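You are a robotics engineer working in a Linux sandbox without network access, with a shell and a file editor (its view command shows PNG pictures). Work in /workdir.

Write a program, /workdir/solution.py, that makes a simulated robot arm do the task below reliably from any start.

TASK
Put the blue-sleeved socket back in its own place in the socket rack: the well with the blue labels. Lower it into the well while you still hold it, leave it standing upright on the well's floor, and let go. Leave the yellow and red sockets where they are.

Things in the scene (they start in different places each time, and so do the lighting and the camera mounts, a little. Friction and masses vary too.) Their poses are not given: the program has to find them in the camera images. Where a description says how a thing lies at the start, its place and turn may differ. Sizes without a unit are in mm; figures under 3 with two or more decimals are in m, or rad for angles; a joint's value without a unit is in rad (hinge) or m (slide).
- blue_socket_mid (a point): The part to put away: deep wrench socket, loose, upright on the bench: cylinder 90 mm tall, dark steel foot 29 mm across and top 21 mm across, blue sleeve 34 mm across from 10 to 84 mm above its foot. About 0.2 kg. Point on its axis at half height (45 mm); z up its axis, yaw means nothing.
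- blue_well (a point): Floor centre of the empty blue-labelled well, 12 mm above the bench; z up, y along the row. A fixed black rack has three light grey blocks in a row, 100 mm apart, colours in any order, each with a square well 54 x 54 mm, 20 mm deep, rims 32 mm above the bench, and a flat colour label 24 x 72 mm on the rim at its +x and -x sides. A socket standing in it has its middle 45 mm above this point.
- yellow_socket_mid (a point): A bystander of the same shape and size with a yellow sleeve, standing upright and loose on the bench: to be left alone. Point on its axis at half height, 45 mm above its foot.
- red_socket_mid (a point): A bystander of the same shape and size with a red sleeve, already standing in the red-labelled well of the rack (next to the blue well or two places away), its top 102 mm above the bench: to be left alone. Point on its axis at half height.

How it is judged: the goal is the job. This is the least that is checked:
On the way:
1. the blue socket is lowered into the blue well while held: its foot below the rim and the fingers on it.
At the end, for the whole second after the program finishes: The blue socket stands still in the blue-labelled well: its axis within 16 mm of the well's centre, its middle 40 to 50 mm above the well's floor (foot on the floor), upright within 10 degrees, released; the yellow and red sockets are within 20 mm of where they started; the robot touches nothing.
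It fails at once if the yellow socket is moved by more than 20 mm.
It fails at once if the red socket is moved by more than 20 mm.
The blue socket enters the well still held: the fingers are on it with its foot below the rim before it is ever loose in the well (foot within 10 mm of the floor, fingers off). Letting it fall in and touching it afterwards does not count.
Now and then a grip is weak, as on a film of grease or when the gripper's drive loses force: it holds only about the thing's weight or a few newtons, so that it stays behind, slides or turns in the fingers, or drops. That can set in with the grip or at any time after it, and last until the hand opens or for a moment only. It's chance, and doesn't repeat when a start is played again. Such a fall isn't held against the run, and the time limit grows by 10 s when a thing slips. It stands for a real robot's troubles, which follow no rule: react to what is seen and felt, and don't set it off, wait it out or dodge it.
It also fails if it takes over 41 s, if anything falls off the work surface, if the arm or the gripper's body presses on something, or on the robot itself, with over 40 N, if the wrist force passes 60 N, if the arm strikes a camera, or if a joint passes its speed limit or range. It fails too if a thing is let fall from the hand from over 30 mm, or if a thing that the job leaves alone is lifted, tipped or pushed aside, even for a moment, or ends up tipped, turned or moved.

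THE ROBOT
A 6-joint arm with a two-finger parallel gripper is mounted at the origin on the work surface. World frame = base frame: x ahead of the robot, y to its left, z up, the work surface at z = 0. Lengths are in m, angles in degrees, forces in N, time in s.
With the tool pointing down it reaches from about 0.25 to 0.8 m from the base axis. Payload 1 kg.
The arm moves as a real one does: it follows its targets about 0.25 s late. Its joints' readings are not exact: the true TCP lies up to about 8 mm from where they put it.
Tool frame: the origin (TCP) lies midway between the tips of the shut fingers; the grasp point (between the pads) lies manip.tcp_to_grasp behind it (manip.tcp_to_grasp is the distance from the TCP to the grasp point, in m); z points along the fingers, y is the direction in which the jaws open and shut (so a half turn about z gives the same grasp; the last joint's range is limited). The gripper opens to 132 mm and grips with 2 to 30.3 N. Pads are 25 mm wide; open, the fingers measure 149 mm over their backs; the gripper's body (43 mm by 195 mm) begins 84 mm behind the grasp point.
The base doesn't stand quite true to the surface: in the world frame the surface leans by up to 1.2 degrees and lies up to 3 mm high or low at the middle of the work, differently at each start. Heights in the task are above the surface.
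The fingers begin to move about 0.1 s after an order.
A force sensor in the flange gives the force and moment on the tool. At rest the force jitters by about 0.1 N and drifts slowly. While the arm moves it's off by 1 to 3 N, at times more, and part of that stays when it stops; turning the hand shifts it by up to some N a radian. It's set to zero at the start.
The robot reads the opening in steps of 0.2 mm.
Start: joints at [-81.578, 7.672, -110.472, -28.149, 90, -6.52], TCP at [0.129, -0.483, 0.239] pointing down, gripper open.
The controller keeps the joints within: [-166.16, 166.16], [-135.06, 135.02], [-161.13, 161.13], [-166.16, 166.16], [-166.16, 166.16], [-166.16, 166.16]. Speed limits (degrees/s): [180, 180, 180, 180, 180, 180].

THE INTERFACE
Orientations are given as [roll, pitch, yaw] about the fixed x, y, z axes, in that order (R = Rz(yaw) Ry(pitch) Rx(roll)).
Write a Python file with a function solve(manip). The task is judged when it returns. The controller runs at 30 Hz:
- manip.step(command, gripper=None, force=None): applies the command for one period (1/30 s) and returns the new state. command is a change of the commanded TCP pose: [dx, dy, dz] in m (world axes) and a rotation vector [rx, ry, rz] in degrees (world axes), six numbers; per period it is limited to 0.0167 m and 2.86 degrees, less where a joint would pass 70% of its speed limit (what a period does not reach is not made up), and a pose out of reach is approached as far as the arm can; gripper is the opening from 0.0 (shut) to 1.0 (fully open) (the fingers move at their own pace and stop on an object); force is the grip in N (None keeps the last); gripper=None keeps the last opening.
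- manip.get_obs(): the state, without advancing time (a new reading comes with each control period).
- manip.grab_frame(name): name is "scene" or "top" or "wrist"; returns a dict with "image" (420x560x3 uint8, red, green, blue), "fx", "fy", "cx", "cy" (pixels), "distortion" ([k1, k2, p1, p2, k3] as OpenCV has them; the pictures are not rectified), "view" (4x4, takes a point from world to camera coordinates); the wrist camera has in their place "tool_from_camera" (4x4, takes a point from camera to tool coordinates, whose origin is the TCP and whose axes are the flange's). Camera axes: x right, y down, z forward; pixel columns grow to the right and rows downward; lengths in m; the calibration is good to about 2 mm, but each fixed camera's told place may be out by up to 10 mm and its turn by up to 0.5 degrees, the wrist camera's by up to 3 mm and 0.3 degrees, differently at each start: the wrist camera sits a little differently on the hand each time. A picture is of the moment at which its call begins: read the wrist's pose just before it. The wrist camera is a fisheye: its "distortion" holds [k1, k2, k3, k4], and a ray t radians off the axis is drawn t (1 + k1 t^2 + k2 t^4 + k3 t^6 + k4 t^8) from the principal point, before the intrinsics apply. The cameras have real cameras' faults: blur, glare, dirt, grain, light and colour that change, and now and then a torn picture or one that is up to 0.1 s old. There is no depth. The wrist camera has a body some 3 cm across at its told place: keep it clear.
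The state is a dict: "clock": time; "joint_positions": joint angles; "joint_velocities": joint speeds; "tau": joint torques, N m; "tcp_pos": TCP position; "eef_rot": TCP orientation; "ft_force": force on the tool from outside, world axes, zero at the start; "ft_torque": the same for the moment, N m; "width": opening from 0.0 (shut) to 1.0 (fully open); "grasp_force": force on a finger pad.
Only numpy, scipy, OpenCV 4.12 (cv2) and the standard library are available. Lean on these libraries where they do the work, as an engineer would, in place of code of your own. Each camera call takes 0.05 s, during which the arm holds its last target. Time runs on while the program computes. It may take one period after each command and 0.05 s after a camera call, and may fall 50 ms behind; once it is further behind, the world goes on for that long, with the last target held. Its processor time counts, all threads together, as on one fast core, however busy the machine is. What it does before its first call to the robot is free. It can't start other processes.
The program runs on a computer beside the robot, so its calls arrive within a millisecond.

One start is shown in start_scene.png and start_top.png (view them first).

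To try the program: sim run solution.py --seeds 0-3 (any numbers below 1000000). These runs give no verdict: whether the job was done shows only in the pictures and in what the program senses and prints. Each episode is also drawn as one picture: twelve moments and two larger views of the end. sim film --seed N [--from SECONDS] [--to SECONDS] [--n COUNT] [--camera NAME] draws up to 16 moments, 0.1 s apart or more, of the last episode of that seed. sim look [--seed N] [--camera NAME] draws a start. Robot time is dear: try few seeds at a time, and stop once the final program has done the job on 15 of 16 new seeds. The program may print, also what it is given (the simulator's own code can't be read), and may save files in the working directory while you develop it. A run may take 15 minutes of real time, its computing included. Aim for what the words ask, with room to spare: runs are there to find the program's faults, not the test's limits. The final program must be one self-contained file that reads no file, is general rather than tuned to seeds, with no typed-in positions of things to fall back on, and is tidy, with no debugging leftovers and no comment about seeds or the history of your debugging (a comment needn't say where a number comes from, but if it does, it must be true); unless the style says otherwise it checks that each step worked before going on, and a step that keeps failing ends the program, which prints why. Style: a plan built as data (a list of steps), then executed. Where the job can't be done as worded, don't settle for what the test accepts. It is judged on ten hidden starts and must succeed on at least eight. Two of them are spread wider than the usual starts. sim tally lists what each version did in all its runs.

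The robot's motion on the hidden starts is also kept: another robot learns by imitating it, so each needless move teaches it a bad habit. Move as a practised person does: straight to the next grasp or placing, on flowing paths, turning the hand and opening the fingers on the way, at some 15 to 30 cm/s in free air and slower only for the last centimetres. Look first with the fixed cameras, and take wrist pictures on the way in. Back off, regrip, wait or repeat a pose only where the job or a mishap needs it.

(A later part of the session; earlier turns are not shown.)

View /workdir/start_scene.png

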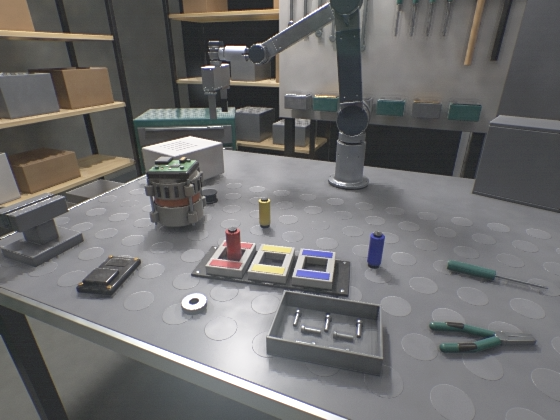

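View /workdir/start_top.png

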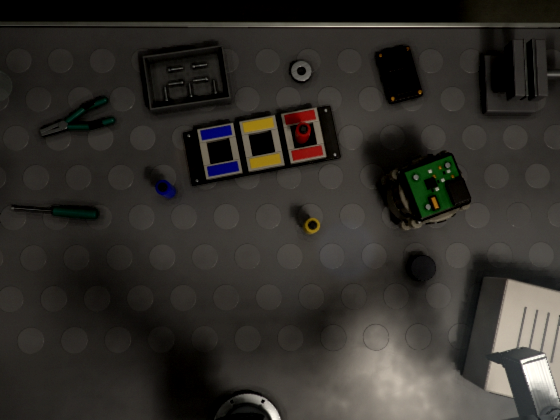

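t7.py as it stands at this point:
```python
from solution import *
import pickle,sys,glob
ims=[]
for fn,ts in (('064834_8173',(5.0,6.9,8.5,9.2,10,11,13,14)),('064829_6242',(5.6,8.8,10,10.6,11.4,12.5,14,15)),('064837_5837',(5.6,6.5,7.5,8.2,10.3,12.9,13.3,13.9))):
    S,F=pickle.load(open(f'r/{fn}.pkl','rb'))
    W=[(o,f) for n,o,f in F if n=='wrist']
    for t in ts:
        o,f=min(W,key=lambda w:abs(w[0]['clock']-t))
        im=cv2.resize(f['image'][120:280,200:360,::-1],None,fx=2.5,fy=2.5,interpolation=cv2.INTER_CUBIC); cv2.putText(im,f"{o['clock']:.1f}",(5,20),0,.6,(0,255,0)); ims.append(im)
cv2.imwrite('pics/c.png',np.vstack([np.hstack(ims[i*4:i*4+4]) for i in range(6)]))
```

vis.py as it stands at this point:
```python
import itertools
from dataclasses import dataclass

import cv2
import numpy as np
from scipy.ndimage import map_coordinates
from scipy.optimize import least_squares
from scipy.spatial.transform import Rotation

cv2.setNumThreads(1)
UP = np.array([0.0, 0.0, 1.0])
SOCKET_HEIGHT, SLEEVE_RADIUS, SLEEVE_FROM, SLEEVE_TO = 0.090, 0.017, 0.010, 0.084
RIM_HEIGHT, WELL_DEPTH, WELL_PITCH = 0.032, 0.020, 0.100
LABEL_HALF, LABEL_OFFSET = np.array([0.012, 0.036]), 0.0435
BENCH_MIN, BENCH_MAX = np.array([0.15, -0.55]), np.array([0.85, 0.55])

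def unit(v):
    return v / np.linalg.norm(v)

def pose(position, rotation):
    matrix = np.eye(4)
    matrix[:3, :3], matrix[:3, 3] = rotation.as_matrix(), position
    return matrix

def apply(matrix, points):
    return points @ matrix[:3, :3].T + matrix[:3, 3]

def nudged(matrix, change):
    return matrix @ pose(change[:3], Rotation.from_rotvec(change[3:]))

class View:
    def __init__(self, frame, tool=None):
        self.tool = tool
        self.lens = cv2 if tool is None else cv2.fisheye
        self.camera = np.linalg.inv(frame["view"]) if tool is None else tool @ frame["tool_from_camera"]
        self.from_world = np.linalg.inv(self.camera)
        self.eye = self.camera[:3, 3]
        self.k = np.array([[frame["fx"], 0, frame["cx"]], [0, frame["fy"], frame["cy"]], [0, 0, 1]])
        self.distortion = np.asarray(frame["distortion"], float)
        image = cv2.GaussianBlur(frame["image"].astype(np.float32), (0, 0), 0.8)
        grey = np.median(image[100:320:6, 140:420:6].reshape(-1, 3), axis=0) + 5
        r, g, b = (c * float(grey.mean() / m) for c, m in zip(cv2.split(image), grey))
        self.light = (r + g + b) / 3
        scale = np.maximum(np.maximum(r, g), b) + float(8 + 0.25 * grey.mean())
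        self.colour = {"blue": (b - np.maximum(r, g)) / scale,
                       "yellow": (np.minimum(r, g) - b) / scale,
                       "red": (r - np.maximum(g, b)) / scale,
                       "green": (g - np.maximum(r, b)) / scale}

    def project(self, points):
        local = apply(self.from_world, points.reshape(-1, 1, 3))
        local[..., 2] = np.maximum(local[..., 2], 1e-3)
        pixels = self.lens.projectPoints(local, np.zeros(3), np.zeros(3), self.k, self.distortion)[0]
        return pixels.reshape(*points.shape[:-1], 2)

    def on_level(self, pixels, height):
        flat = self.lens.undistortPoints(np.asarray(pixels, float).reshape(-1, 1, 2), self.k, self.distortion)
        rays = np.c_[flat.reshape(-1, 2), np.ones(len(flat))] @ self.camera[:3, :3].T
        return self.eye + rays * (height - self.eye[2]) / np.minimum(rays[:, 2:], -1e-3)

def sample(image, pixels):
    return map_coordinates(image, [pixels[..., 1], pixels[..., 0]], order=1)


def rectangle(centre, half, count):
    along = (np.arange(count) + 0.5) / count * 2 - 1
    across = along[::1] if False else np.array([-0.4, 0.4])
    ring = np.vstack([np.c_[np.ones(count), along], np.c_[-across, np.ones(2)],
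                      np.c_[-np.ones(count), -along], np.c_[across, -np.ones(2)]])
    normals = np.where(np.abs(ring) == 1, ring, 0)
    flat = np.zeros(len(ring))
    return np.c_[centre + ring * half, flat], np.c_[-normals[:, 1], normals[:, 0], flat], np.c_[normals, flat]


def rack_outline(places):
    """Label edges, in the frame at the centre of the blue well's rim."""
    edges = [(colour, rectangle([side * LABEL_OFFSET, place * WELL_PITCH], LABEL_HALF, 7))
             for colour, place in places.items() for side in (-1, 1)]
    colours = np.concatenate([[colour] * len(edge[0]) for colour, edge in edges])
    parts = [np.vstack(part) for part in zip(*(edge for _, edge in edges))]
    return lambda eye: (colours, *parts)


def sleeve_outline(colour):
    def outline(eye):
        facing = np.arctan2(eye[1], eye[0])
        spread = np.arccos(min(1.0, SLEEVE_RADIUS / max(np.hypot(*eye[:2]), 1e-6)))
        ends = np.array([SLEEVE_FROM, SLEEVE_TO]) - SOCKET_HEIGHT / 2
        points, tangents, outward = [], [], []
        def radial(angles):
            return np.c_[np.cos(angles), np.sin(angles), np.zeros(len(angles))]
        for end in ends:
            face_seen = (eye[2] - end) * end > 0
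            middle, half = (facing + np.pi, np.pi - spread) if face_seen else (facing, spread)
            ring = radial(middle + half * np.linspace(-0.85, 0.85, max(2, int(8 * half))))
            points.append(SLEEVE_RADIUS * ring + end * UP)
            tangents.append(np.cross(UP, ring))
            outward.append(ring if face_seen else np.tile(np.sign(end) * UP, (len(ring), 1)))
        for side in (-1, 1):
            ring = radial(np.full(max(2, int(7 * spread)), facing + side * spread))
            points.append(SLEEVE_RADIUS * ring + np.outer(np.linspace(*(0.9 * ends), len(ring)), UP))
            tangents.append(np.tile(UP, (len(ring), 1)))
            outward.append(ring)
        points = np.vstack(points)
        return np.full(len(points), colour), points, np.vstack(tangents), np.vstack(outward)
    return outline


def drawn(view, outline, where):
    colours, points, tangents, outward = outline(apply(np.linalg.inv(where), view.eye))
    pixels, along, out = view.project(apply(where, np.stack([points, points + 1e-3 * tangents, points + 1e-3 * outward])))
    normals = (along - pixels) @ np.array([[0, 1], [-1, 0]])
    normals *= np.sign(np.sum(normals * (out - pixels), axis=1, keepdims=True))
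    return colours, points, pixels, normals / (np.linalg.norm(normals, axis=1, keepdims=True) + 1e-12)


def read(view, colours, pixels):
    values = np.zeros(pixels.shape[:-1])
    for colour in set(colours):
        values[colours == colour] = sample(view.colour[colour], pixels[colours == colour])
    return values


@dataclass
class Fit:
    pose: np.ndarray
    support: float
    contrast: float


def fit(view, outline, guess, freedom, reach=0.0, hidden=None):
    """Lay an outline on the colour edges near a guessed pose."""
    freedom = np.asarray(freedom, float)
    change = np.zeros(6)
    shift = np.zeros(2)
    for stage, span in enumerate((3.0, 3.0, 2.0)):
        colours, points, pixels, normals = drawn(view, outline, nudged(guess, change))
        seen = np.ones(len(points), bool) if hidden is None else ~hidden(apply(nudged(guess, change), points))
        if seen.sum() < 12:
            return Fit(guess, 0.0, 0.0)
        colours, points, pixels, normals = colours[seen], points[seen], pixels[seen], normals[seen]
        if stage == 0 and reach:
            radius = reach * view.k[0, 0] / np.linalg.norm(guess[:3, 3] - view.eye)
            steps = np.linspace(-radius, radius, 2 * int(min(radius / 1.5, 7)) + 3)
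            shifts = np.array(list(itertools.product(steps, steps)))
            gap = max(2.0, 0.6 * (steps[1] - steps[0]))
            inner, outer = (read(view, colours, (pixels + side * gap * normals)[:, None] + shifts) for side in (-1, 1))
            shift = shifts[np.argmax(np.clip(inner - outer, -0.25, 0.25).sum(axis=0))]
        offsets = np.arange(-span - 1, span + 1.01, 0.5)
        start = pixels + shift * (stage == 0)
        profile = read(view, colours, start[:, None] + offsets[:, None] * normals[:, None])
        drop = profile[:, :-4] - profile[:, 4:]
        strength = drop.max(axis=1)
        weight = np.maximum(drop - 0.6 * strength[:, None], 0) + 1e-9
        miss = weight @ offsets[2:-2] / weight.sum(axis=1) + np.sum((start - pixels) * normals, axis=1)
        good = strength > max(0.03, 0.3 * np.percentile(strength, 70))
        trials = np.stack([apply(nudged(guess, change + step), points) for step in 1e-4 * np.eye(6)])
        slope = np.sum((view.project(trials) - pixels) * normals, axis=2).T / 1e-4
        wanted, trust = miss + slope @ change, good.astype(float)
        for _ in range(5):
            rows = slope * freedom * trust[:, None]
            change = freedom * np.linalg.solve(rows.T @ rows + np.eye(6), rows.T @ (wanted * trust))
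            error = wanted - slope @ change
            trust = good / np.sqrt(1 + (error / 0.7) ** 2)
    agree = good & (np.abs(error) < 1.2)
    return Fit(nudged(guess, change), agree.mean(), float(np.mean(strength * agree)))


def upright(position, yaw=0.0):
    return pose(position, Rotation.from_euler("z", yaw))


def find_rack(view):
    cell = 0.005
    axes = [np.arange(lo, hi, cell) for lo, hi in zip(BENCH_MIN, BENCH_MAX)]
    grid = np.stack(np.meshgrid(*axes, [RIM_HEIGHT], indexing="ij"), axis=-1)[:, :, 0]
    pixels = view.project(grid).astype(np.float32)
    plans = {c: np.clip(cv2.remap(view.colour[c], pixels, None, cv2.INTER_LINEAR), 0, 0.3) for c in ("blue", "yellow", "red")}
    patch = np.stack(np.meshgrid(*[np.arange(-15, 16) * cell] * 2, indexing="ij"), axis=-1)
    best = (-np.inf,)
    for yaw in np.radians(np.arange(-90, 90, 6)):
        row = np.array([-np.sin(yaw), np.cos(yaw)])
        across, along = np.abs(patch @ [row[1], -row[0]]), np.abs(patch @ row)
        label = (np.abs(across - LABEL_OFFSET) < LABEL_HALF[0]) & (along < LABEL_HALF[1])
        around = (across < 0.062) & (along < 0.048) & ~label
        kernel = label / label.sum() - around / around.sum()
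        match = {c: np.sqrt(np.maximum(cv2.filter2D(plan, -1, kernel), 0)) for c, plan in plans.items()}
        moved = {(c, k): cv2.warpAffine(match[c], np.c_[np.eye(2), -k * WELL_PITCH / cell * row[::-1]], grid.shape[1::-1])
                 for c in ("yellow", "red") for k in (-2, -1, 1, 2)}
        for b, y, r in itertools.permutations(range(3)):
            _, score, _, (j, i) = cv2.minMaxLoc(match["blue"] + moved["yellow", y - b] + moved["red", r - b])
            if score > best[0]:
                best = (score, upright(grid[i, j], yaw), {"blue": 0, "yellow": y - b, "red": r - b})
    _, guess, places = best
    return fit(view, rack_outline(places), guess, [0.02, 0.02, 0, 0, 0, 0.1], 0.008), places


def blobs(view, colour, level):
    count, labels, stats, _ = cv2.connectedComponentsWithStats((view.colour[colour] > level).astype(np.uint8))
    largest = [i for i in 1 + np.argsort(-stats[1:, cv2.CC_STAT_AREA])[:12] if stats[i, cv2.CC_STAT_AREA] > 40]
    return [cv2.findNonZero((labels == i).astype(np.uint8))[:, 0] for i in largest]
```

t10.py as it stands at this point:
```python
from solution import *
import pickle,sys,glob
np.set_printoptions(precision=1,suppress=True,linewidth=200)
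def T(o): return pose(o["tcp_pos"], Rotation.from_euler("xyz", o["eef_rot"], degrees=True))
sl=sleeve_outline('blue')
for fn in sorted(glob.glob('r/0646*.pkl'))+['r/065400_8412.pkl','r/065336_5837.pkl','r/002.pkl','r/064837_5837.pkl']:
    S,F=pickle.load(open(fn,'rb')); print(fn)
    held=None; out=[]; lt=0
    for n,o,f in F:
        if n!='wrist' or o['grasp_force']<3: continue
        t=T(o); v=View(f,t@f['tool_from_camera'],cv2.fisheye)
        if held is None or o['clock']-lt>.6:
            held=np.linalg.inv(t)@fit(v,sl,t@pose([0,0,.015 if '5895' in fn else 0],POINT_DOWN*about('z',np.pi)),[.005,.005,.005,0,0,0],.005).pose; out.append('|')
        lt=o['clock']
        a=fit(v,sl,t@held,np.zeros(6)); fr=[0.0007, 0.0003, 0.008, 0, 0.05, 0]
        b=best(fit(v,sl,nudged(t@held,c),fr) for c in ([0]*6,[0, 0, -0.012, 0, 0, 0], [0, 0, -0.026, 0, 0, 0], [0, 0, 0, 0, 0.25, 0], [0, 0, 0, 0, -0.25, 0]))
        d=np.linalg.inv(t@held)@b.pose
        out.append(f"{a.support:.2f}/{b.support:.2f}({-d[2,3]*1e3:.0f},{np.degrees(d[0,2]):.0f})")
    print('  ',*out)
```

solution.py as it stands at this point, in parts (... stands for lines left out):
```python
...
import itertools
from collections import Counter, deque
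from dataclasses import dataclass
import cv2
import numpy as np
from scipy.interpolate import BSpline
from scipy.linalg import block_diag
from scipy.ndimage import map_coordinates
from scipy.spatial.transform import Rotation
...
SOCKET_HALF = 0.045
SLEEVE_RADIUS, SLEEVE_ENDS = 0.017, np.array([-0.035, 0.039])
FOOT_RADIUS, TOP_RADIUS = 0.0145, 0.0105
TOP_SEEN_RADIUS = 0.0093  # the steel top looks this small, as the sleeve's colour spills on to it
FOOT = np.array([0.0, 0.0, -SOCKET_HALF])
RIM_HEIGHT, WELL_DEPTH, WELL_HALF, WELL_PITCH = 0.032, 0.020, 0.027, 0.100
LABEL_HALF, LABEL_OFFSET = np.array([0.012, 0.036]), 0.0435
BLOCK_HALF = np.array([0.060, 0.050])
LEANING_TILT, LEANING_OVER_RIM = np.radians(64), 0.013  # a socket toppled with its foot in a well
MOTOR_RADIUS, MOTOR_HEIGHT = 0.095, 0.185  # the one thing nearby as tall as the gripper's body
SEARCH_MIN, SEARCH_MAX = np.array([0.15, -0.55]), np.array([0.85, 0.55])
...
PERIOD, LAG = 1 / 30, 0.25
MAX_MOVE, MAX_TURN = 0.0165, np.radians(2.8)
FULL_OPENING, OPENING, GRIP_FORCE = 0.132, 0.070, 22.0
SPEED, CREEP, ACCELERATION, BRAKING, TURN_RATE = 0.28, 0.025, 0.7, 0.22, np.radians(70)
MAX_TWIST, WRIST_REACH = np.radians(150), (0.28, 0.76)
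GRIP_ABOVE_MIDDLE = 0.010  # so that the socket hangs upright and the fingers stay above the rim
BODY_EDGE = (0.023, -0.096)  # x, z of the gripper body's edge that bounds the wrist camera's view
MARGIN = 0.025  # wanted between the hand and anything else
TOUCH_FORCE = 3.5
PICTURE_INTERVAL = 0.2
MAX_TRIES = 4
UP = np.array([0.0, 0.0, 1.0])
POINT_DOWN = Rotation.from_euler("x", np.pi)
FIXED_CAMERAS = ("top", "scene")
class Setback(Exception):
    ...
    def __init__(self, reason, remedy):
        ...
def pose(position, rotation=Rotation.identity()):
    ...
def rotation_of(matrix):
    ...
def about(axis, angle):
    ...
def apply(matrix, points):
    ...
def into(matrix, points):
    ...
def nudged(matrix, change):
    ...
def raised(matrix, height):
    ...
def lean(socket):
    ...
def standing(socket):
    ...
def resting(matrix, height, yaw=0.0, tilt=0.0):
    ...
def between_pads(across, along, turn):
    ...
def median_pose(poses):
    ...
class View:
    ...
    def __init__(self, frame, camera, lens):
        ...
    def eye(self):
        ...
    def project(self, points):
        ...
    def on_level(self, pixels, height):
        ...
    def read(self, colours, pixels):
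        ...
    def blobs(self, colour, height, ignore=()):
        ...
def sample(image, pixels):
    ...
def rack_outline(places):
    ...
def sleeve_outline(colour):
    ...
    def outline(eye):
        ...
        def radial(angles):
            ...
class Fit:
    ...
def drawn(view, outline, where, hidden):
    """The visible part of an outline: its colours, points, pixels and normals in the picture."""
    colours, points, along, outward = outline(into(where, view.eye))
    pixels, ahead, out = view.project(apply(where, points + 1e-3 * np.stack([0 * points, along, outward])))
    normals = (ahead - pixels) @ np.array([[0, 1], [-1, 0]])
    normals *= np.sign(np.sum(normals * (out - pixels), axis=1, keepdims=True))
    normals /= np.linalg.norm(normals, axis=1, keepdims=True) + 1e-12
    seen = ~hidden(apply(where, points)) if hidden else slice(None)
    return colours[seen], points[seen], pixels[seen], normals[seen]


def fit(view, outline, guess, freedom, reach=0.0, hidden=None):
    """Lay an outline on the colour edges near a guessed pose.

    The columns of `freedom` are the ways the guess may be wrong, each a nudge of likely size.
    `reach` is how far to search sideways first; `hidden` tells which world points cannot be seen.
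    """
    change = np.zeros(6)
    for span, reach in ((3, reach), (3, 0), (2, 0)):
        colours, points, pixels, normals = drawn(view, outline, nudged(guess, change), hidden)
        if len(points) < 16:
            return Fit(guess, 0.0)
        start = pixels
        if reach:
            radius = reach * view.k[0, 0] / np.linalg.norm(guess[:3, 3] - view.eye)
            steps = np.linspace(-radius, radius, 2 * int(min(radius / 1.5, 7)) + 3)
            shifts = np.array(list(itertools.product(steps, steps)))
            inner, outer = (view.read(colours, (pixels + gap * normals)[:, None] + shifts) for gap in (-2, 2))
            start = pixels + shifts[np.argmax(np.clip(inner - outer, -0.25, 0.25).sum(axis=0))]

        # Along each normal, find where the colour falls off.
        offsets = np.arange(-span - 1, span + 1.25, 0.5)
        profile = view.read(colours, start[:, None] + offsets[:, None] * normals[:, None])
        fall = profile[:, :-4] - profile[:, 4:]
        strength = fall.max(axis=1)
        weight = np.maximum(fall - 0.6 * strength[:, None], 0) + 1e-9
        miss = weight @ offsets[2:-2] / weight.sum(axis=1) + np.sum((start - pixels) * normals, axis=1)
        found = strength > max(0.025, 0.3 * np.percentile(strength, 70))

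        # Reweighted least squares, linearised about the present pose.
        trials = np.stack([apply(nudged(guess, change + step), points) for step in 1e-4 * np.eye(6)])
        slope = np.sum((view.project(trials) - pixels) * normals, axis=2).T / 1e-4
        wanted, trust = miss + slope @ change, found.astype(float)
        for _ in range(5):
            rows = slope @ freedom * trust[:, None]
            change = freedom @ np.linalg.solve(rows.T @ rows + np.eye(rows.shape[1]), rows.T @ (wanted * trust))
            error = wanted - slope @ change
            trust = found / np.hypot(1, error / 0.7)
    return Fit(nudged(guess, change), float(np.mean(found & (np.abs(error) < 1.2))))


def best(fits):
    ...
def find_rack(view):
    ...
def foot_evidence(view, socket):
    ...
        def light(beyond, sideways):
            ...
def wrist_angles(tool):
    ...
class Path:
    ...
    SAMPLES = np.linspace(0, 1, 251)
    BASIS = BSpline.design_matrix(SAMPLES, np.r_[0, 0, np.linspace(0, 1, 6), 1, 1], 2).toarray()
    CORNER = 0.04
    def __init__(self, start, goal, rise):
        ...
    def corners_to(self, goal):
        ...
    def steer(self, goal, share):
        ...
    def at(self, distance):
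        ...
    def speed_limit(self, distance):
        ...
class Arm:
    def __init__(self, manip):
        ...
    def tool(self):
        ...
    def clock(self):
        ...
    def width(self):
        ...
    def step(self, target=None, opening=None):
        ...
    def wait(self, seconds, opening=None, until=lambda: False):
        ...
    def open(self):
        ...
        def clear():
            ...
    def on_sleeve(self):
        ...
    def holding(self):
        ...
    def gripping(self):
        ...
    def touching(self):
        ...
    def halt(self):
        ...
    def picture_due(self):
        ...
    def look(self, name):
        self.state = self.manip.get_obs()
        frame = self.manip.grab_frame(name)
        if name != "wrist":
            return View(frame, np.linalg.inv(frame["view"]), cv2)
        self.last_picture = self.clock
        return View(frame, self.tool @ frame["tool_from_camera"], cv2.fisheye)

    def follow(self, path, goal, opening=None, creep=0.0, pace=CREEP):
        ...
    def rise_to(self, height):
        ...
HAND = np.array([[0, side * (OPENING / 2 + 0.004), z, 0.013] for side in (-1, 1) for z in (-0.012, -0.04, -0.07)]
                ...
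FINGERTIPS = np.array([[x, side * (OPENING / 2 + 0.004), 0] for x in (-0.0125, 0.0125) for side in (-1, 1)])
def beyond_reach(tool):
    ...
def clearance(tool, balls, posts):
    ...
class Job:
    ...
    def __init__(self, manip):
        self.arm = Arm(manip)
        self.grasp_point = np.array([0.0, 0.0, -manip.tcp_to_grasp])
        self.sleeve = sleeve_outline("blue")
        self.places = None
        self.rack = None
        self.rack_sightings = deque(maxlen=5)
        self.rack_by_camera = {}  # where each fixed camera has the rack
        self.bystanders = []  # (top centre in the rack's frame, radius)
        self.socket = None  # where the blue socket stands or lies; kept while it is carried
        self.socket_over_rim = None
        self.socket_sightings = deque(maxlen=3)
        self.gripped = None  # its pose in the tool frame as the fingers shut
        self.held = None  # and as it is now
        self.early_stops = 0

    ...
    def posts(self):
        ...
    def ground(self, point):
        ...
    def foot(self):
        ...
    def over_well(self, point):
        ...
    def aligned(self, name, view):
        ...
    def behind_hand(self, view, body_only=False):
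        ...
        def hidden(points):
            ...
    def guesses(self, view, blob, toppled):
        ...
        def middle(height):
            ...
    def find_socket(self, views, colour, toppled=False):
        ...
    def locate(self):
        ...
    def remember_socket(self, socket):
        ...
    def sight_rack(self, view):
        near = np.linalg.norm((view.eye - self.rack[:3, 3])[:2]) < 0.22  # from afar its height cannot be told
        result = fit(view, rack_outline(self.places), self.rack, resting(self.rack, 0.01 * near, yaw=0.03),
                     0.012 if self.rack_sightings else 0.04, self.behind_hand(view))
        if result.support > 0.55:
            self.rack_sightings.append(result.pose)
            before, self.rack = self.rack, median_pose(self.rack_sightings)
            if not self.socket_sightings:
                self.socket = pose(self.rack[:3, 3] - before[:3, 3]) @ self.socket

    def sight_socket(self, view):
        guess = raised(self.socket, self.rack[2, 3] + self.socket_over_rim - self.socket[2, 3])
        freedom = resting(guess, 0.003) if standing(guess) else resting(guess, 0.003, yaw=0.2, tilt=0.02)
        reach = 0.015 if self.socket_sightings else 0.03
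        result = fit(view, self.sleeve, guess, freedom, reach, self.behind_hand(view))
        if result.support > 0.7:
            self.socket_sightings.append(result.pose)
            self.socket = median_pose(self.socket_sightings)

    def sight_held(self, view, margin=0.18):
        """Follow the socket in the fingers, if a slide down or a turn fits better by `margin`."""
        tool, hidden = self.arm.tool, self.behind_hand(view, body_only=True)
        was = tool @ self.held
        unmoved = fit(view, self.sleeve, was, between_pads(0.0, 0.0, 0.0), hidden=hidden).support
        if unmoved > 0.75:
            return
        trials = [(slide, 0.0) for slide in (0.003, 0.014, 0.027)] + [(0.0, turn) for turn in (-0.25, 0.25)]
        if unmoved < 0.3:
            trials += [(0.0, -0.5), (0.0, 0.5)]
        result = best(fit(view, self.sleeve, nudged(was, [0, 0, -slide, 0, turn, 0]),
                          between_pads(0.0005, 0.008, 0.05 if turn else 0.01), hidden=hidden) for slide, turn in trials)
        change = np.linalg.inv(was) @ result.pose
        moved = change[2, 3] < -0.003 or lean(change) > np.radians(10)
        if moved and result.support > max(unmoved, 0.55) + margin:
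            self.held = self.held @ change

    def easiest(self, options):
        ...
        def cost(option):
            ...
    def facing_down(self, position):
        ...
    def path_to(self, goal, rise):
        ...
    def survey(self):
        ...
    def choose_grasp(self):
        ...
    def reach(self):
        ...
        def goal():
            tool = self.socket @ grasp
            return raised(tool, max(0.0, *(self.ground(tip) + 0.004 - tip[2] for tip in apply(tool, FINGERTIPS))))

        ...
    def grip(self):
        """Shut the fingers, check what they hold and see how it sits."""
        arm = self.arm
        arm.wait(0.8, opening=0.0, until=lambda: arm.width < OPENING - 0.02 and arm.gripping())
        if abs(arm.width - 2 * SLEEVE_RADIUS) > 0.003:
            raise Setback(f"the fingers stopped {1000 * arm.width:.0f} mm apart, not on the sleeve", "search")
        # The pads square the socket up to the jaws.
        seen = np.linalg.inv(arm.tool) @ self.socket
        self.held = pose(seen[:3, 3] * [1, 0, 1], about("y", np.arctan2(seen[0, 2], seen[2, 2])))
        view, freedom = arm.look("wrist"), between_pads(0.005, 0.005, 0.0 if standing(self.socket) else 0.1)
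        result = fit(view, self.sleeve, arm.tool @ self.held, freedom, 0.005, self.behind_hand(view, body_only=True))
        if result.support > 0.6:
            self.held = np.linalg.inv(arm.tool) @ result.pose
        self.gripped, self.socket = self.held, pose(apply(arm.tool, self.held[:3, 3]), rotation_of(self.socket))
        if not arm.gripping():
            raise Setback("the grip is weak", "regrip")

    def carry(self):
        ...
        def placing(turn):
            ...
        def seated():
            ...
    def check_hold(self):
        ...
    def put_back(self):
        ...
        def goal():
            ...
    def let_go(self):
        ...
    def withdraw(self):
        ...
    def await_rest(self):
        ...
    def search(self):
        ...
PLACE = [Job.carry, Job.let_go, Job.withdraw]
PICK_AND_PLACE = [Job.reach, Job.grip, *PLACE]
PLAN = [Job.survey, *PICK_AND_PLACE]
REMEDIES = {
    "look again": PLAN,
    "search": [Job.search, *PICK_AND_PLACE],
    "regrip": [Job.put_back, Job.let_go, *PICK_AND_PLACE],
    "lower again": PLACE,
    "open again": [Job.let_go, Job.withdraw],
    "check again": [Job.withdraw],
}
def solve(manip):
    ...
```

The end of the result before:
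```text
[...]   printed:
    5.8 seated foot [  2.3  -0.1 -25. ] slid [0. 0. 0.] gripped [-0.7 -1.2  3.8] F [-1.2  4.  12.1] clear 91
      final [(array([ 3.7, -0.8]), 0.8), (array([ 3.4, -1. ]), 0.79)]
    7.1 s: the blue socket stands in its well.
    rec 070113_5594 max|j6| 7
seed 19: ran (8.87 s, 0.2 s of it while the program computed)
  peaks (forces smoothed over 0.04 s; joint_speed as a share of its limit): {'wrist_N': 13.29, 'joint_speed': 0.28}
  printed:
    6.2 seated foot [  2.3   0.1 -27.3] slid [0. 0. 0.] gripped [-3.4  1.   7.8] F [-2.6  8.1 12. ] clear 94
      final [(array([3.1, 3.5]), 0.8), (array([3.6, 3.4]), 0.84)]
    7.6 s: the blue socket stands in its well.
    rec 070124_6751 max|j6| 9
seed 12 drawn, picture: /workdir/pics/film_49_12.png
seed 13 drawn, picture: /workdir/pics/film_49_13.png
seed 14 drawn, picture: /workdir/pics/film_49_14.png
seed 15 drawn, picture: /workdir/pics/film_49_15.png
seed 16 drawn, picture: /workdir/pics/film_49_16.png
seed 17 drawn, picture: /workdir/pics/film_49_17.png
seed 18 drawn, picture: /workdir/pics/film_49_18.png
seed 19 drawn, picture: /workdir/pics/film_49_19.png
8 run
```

```bash
cd /workdir; cat > t12.py <<'E'
from solution import *
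import pickle,sys,glob
rows=[]
for k in ('070119_6556','070044_4836','070035_7549','070132_5136','070113_5594'):
    S,F=pickle.load(open(f'r/{k}.pkl','rb'))
    held=[i for i,f in enumerate(F) if f[1]['grasp_force']>5 and f[1]['clock']<9]
    r=[]
    for n,o,f in F[held[-1]+1:held[-1]+9]:
        if n=='top': continue
        if n=='scene':
            v=View(f,np.linalg.inv(f['view']),cv2); c=v.project(o['tcp_pos']-[0,0,.07]).astype(int); im=f['image'][c[1]-45:c[1]+45,c[0]-45:c[0]+45]
        else: im=f['image'][175:265,230:320]
        im=cv2.resize(im[...,::-1],(300,300),interpolation=cv2.INTER_CUBIC); cv2.putText(im,f"{o['clock']:.1f} z{o['tcp_pos'][2]*1e3:.0f}",(5,20),0,.6,(0,255,0)); r.append(im)
    while len(r)<6: r.append(r[0]*0)
    rows.append(np.hstack(r[:6]))
cv2.imwrite('pics/c.png',np.vstack(rows))
E
python3 t12.py; grep -n "^def \|^class \|    def " solution.py
```

View /workdir/pics/c.png

```text
54:class Setback(Exception):
57:    def __init__(self, reason, remedy):
64:def pose(position, rotation=Rotation.identity()):
70:def rotation_of(matrix):
74:def about(axis, angle):
78:def apply(matrix, points):
82:def into(matrix, points):
86:def nudged(matrix, change):
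91:def raised(matrix, height):
95:def lean(socket):
99:def standing(socket):
103:def resting(matrix, height, yaw=0.0, tilt=0.0):
108:def between_pads(across, along, turn):
113:def median_pose(poses):
121:class View:
124:    def __init__(self, frame, camera, lens):
138:    def eye(self):
141:    def project(self, points):
147:    def on_level(self, pixels, height):
153:    def read(self, colours, pixels):
160:    def blobs(self, colour, height, ignore=()):
172:def sample(image, pixels):
179:def rack_outline(places):
191:def sleeve_outline(colour):
193:    def outline(eye):
198:        def radial(angles):
220:class Fit:
225:def drawn(view, outline, where, hidden):
236:def fit(view, outline, guess, freedom, reach=0.0, hidden=None):
276:def best(fits):
280:def find_rack(view):
308:def foot_evidence(view, socket):
314:        def light(beyond, sideways):
325:def wrist_angles(tool):
331:class Path:
340:    def __init__(self, start, goal, rise):
348:    def corners_to(self, goal):
359:    def steer(self, goal, share):
363:    def at(self, distance):
370:    def speed_limit(self, distance):
378:class Arm:
379:    def __init__(self, manip):
387:    def tool(self):
391:    def clock(self):
395:    def width(self):
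398:    def step(self, target=None, opening=None):
409:    def wait(self, seconds, opening=None, until=lambda: False):
414:    def open(self):
416:        def clear():
422:    def on_sleeve(self):
425:    def holding(self):
428:    def gripping(self):
431:    def touching(self):
436:    def halt(self):
442:    def picture_due(self):
445:    def look(self, name):
453:    def follow(self, path, goal, opening=None, creep=0.0, pace=CREEP):
468:    def rise_to(self, height):
482:def beyond_reach(tool):
488:def clearance(tool, balls, posts):
498:class Job:
501:    def __init__(self, manip):
519:    def posts(self):
522:    def ground(self, point):
529:    def foot(self):
532:    def over_well(self, point):
535:    def aligned(self, name, view):
540:    def behind_hand(self, view, body_only=False):
545:        def hidden(points):
561:    def guesses(self, view, blob, toppled):
563:        def middle(height):
583:    def find_socket(self, views, colour, toppled=False):
601:    def locate(self):
606:    def remember_socket(self, socket):
609:    def sight_rack(self, view):
619:    def sight_socket(self, view):
628:    def sight_held(self, view, margin=0.18):
645:    def easiest(self, options):
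649:        def cost(option):
656:    def facing_down(self, position):
662:    def path_to(self, goal, rise):
677:    def survey(self):
702:    def choose_grasp(self):
716:    def reach(self):
721:        def goal():
747:    def grip(self):
764:    def carry(self):
769:        def placing(turn):
797:        def seated():
808:    def check_hold(self):
821:    def put_back(self):
825:        def goal():
839:    def let_go(self):
844:    def withdraw(self):
861:    def await_rest(self):
875:    def search(self):
907:def solve(manip):
```

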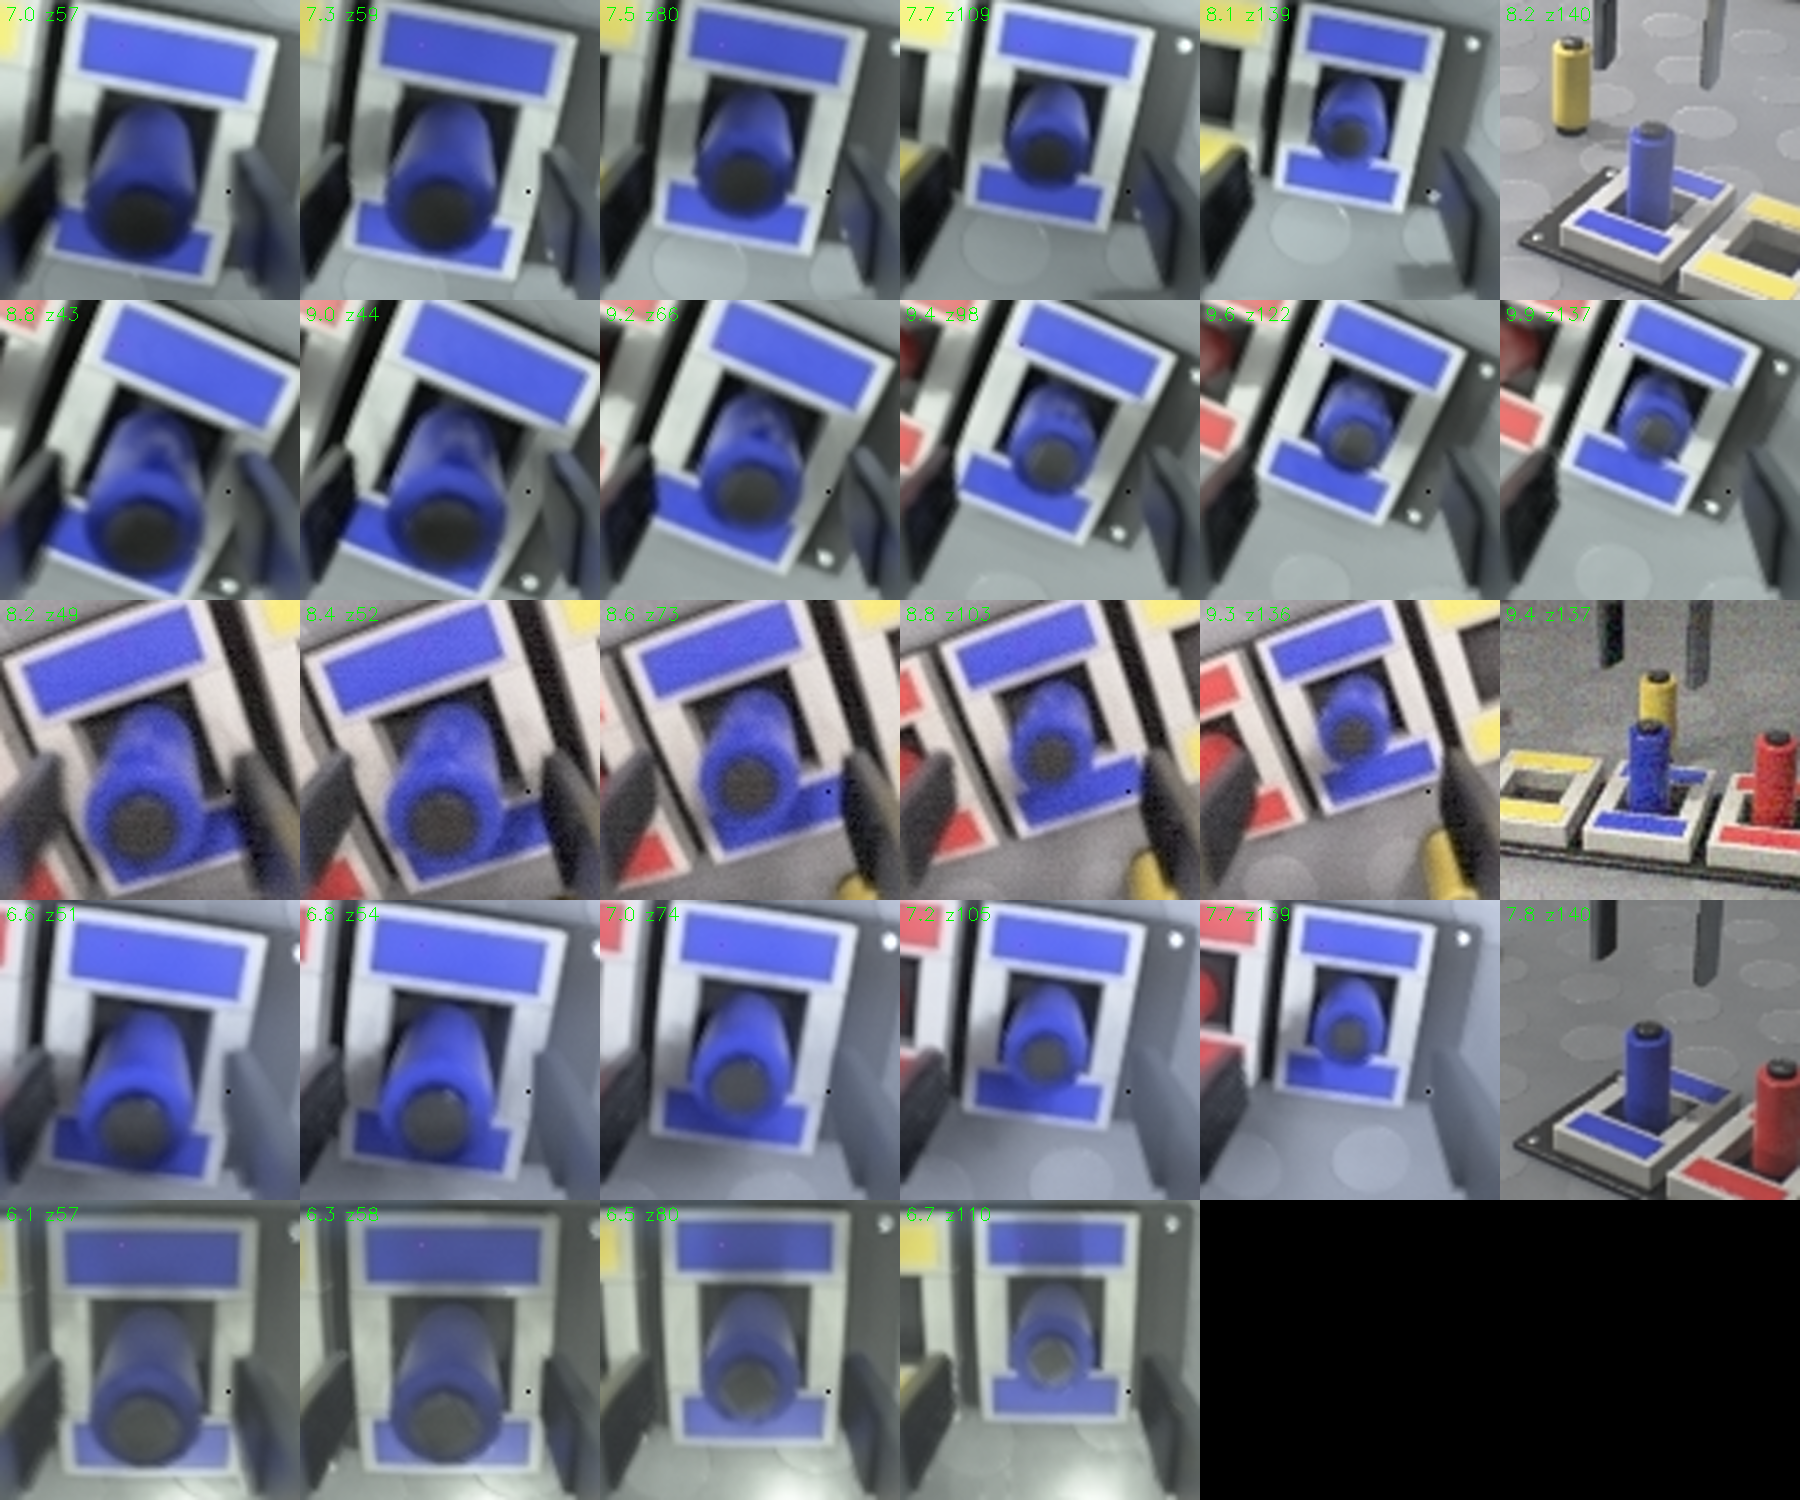

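```bash
cd /workdir; python3 - <<'E'
s=open('solution.py').read()
def rep(a,b):
    global s
    assert s.count(a)==1,a
    s=s.replace(a,b)
def between(a,b,new):
    global s
    i=s.index(a); j=s.index(b,i)
    s=s[:i]+new+s[j:]
rep('''def fit(view, outline, guess, freedom, reach=0.0, hidden=None):''','''def fit(view, outline, guess, freedom, reach=0.0, hidden=()):''')
rep("`hidden` tells which world points cannot be seen.","`hidden` are tests for world points that show no edge.")
rep('''    seen = ~hidden(apply(where, points)) if hidden else slice(None)
''','''    seen = np.ones(len(points), bool)
    for test in hidden:
        seen &= ~test(view, apply(where, points))
''')
between("    def ground(","    def foot(",'''    def from_well(self, points):
        """Each point's x and y distance from the centre of the nearest well."""
        x, y, _ = np.moveaxis(into(self.rack, points), -1, 0)
        return np.stack([np.abs(x), np.min([np.abs(y - k * WELL_PITCH) for k in self.places.values()], axis=0)], axis=-1)

    def ground(self, points):
        """The height of what is under each point: a well's floor, a rim or the bench."""
        offset = self.from_well(points)
        over = [np.all(offset < half, axis=-1) for half in (WELL_HALF, BLOCK_HALF)]
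        return self.rack[2, 3] - np.select(over, [WELL_DEPTH, 0.0], RIM_HEIGHT)

''')
rep("max(0.0, *(self.ground(tip) + 0.004 - tip[2] for tip in apply(tool, FINGERTIPS)))","max(0.0, *(self.ground(tips) + 0.004 - tips[:, 2]))")
rep("            tool = self.socket @ grasp\n","            tool = self.socket @ grasp\n            tips = apply(tool, FINGERTIPS)\n")
between("    def behind_hand(","    def guesses",'''    # -- tests for the points of an outline that show no edge in a view

    def wrist_rays(self, view, points):
        """The camera's place and its rays to the points, in the tool frame, scaled to unit z."""
        eye = into(view.tool, view.eye)
        rays = into(view.tool, points) - eye
        return eye, rays / np.maximum(rays[:, 2:], 1e-6)

    def behind_body(self, view, points):
        if view.tool is None:
            return np.zeros(len(points), bool)
        eye, rays = self.wrist_rays(view, points)
        return eye[0] + rays[:, 0] * (BODY_EDGE[1] - eye[2]) < BODY_EDGE[0]

    def behind_hand(self, view, points):
        """Behind the gripper's body, its fingers or the socket in them."""
        covered = self.behind_body(view, points)
        eye, rays = self.wrist_rays(view, points)
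        for z in (-0.07, -0.05, -0.03, -0.015, 0.0):
            x, y, _ = (eye + rays * (z - eye[2])).T
            covered |= (np.abs(x) < 0.016) & (np.abs(np.abs(y) - self.arm.width / 2 - 0.005) < 0.008)
        if self.held is not None:
            for centre in apply(self.held, np.outer(np.linspace(*SLEEVE_ENDS, 5), UP)):
                off_ray = np.linalg.norm(np.cross(rays, centre - eye), axis=1) / np.linalg.norm(rays, axis=1)
                covered |= off_ray < SLEEVE_RADIUS + 0.004
        return covered

    def lost_in_rack(self, view, points):
        """Behind a rim, or in front of a blue label."""
        rim, rays = self.rack[2, 3], points - view.eye
        crossing = view.eye + rays * (rim - view.eye[2]) / np.minimum(rays[:, 2:], -1e-6)
        on_label = np.abs(np.abs(into(self.rack, crossing)[:, :2]) - [LABEL_OFFSET, 0]) < LABEL_HALF + 0.005
        return np.all(on_label, axis=1) | ((points[:, 2] < rim) & (self.ground(crossing) == rim))

    # -- finding and following things

''')
rep('''    def __init__(self, frame, camera, lens):
        self.camera, self.lens = camera, lens
''','''    def __init__(self, frame, tool=None):
        """`tool` is the tool's pose for a wrist picture, None for a fixed camera's."""
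        self.tool = tool
        self.camera = np.linalg.inv(frame["view"]) if tool is None else tool @ frame["tool_from_camera"]
        self.lens = cv2 if tool is None else cv2.fisheye
''')
between("        frame = self.manip.grab_frame(name)","    def follow",'''        if name == "wrist":
            self.last_picture = self.clock
        return View(self.manip.grab_frame(name), self.tool if name == "wrist" else None)

''')
between("    def find_socket(","    def remember_socket",'''    def fit_sleeve(self, view, guess, freedom, reach=0.0, colour="blue"):
        return fit(view, sleeve_outline(colour), guess, freedom, reach, [self.behind_body, self.lost_in_rack])

    def find_socket(self, views, colour, toppled=False):
        """The pose the views agree on best, as measured in the first of them that sees it well."""
        corners = np.array([[1, 1, 0], [1, -1, 0], [-1, -1, 0], [-1, 1, 0]]) * [*(LABEL_HALF + 0.005), 0]
        labels = [apply(self.rack, corners + [side * LABEL_OFFSET, self.places[colour] * WELL_PITCH, 0])
                  for side in (-1, 1)]
        fits = [self.fit_sleeve(view, guess, resting(guess, 0.0, yaw=0.4, tilt=doubt), 0.012, colour)
                for view in views for blob in view.blobs(colour, SOCKET_HALF, labels)
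                for guess, doubt in self.guesses(view, blob, toppled)]
        leading = [f.pose for f in sorted(fits, key=lambda f: -f.support)[:5] if f.support > 0.6]
        if toppled:
            leading.append(self.in_well())
        checked = [[self.fit_sleeve(view, guess, resting(guess, 0.0, yaw=0.1), 0.012, colour) for view in views]
                   for guess in leading]
        winner = max(checked, key=lambda seen: sum(max(f.support - 0.5, 0) for f in seen), default=[])
        result = next((f for f in winner if f.support > 0.75), best(winner))
        if lean(result.pose) > np.radians(78):
            evidence = sum(foot_evidence(view, f.pose) * (f.support > 0.7) for view, f in zip(views[:2], winner))
            if evidence < 0:
                result.pose = nudged(result.pose, [0, 0, SLEEVE_ENDS.sum(), 0, np.pi, 0])
        return result

    def locate(self):
        """Look for the blue socket, standing or toppled, with all cameras."""
        views = [self.arm.look("wrist"), *(self.aligned(name, self.arm.look(name)) for name in FIXED_CAMERAS)]
        return self.find_socket(views, "blue", toppled=True)

''')
rep('''    def over_well(''','''    def in_well(self):
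        """The pose of a socket standing in the middle of the blue well."""
        return raised(self.rack, SOCKET_HALF - WELL_DEPTH)

    def over_well(''')
rep("0.012 if self.rack_sightings else 0.04, self.behind_hand(view))","0.012 if self.rack_sightings else 0.04, [self.behind_hand])")
rep("fit(view, self.sleeve, guess, freedom, reach, self.behind_hand(view))",'fit(view, sleeve_outline("blue"), guess, freedom, reach, [self.behind_hand, self.lost_in_rack])')
rep('''        tool, hidden = self.arm.tool, self.behind_hand(view, body_only=True)
        was = tool @ self.held
        unmoved = fit(view, self.sleeve, was, between_pads(0.0, 0.0, 0.0), hidden=hidden).support
''','''        was = view.tool @ self.held
        unmoved = self.fit_sleeve(view, was, between_pads(0.0, 0.0, 0.0)).support
''')
rep('''best(fit(view, self.sleeve, nudged(was, [0, 0, -slide, 0, turn, 0]),
                          between_pads(0.0005, 0.008, 0.05 if turn else 0.01), hidden=hidden) for slide, turn in trials)''',
'''best(self.fit_sleeve(view, nudged(was, [0, 0, -slide, 0, turn, 0]),
                                      between_pads(0.0005, 0.008, 0.05 if turn else 0.01)) for slide, turn in trials)''')
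rep("fit(view, self.sleeve, arm.tool @ self.held, freedom, 0.005, self.behind_hand(view, body_only=True))","self.fit_sleeve(view, arm.tool @ self.held, freedom, 0.005)")
rep('''        self.sleeve = sleeve_outline("blue")\n''','')
open('solution.py','w').write(s)
E
cat > t13.py <<'E'
import solution
from solution import *
import pickle,sys,glob
np.set_printoptions(precision=1,suppress=True,linewidth=200)
class M:
    tcp_to_grasp=.0115
    def __init__(s,F): s.F=F; s.i=0
    def get_obs(s): return s.F[s.i][1]
    def grab_frame(s,n):
        assert s.F[s.i][0]==n; s.i+=1; return s.F[s.i-1][2]
for fn in sorted(glob.glob('r/070[01]*.pkl'))+['r/065732_4672.pkl','r/065723_4571.pkl','r/065718_8412.pkl','r/065400_8412.pkl','r/065336_5837.pkl']:
    S,F=pickle.load(open(fn,'rb')); m=M(F); j=Job(m); j.survey(); print(fn); was=False; out=[]; n=0
    while m.i<len(F):
        o=F[m.i][1]
        if m.i+2<len(F) and F[m.i+1][0]=='top':
            i=m.i; r=j.locate(); m.i=i; n+=1
            vs=[j.arm.look('wrist'),*(j.aligned(c,j.arm.look(c)) for c in FIXED_CAMERAS)]
            if n<4: print(*out,f'\n   locate {j.arm.clock:.1f}',into(j.rack,r.pose[:3,3])*1e3,r.pose[:3,2],round(r.support,2),'placed',[round(j.fit_sleeve(v,j.in_well(),resting(j.in_well(),.002),.01).support,2) for v in vs]); out=[]
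            else: break
        elif F[m.i][0]!='wrist': break
        else:
            v=j.arm.look('wrist')
            near=np.linalg.norm(o['tcp_pos'][:2]-j.rack[:2,3])<.03
            if o['grasp_force']>3: was=True; j.held=pose([0,0,0],POINT_DOWN)
            else: j.held=None
            if was and near and o['grasp_force']<1:
                f=j.fit_sleeve(v,j.in_well(),resting(j.in_well(),.002),.01); out.append(f"  {f.support:.2f}{into(j.rack,f.pose[:3,3])[:2]*1e3}")
            else: j.sight_rack(v)
    print(*out)
E
OMP_NUM_THREADS=1 python3 t13.py
```

```text
r/070035_7549.pkl
  0.77[ 5.7 -4.8]   0.71[ 5.1 -4.1]   0.67[ 6.4 -4.6]   0.63[ 6.5 -3.9] 
   locate 9.4 [13.2 -0.4 25. ] [0. 0. 1.] 1.0 placed [0.74, 0.83, 1.0]

   locate 10.1 [12.8  7.6 25. ] [0. 0. 1.] 0.76 placed [0.67, 0.76, 1.0]

   locate 10.3 [12.2 -0.3 25. ] [0. 0. 1.] 1.0 placed [0.67, 0.53, 1.0]

r/070044_4836.pkl
  0.66[5.7 4.6]   0.69[5.8 4.5]   0.54[5.8 3.6]   0.56[5.4 3.1]   0.47[5.6 3. ] 
   locate 10.0 [ 7.1  5.1 25. ] [0. 0. 1.] 0.76 placed [0.59, 0.41, 0.88]
  0.68[6.3 5.5] 
   locate 10.5 [11.7  8.8 25. ] [0. 0. 1.] 0.92 placed [0.75, 0.49, 0.88]

   locate 11.3 [11.6  8.7 25. ] [0. 0. 1.] 0.92 placed [0.53, 0.4, 0.88]

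r/070055_4405.pkl
  1.00[ 3.5 -2.4]   0.97[ 3.5 -2.2]   0.94[ 3.9 -2.7]   0.90[ 2.3 -2.5]
r/070109_4537.pkl
  0.85[ 4.9 -2.1]   0.83[ 4.6 -1.5]   0.88[ 4.9 -2.4]   0.84[ 4.6 -2.5]
r/070113_5594.pkl
  0.97[ 3.7 -0.5]   0.91[ 3.  -0.3]   1.00[ 3.8 -0.7]   0.93[ 3.2 -1.1]
r/070119_6556.pkl
  0.79[ 4.9 -2.7]   0.74[ 4.8 -2.3]   0.74[ 4.8 -1.6]   0.59[ 4.1 -1.7] 
   locate 8.2 [ 6.4 -2.1 25. ] [0. 0. 1.] 0.82 placed [0.76, 0.43, 0.89]

   locate 9.0 [ 6.2 -2.2 25. ] [0. 0. 1.] 0.79 placed [0.76, 0.46, 0.89]

   locate 9.1 [ 6.2 -2.3 25. ] [0. 0. 1.] 0.85 placed [0.79, 0.46, 0.86]

r/070124_6751.pkl
  1.00[2.7 3.6]   1.00[2.4 3.6]   1.00[3.1 3.5]   1.00[3.4 3.4]
r/070132_5136.pkl
  0.85[ 6.1 -2.2]   0.84[ 6.4 -2.3]   0.71[ 5.8 -2.1]   0.72[ 5.8 -2.5] 
   locate 7.8 [12.8  9.4 25. ] [0. 0. 1.] 0.85 placed [0.56, 0.47, 0.85]

   locate 8.5 [13.   9.6 25. ] [0. 0. 1.] 0.85 placed [0.47, 0.47, 0.85]

   locate 8.7 [ 5.9  5.2 13. ] [0.8 0.3 0.4] 0.9 placed [0.5, 0.47, 0.85]
  0.44[ 6.8 -0.6]   0.59[ 7.  -1.8]   0.46[ 6.5 -2.4]   0.59[ 4.5 -3.7]   0.79[ 0.3 -3.4]   0.83[-2.2 -3.2]   0.88[-0.4 -2.3]   0.90[ 1.1 -2.5]
r/065732_4672.pkl
  0.62[ 2.  -8.7]   0.45[2.1 5.1]   0.31[ 5.4 10. ]   0.36[5.1 9.1]   0.37[5.9 8.2] 
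   locate 8.6 [ 10.4 -12.5  13. ] [ 0.4 -0.8  0.5] 0.9 placed [0.34, 0.61, 0.35]

   locate 9.3 [ 10.7 -12.9  13. ] [ 0.4 -0.8  0.5] 0.9 placed [0.38, 0.45, 0.33]

   locate 9.5 [ 10.6 -12.5  13. ] [ 0.4 -0.8  0.5] 0.87 placed [0.69, 0.64, 0.33]

r/065723_4571.pkl
  0.71[18.3  4.9] 
   locate 7.0 [ 0.7 12.3 13. ] [0.3 0.8 0.5] 0.98 placed [0.51, 0.55, 0.32]

   locate 7.1 [ 0.8 12.4 13. ] [0.3 0.8 0.5] 0.98 placed [0.4, 0.57, 0.32]
  0.54[ 9.6 -2.4]   0.44[ 4.4 -5.2]   0.58[12.5  3.1]   0.46[7.1 8.9]   0.48[ 7.9 15.3]   0.46[ 1.5 21.7]   0.51[ 2.4 -1.3]   0.50[1.9 1.3]   0.50[ 1.1 10.5]   0.66[ 4.  19.5]   0.94[ 6.4 -3.7]   0.90[ 3.4 -3.4]   0.78[ 3.9 -4.2]   0.80[ 4.2 -4.9]
r/065718_8412.pkl
  0.71[ 0.8 -5.2]   0.91[-0.4 -2. ]   0.89[-0.6 -2. ]   0.92[-0.6 -2.2]   1.00[-0.9 -1.9]
r/065400_8412.pkl
  0.86[13.8 -4.5]   0.83[14.2 -4.5]   0.81[13.3 -4.4]   0.77[ 8.6 -3.6]
r/065336_5837.pkl

   locate 6.6 [ -93.6 -126.1   13. ] [0. 0. 1.] 1.0 placed [0.0, 0.42, 0.21]

   locate 6.7 [ -93.9 -125.8   13. ] [0. 0. 1.] 1.0 placed [0.0, 0.4, 0.14]
  0.00[0. 0.]   0.00[0. 0.] 
   locate 10.9 [ -92.6 -125.1   13. ] [0. 0. 1.] 0.81 placed [0.21, 0.47, 0.21]
```

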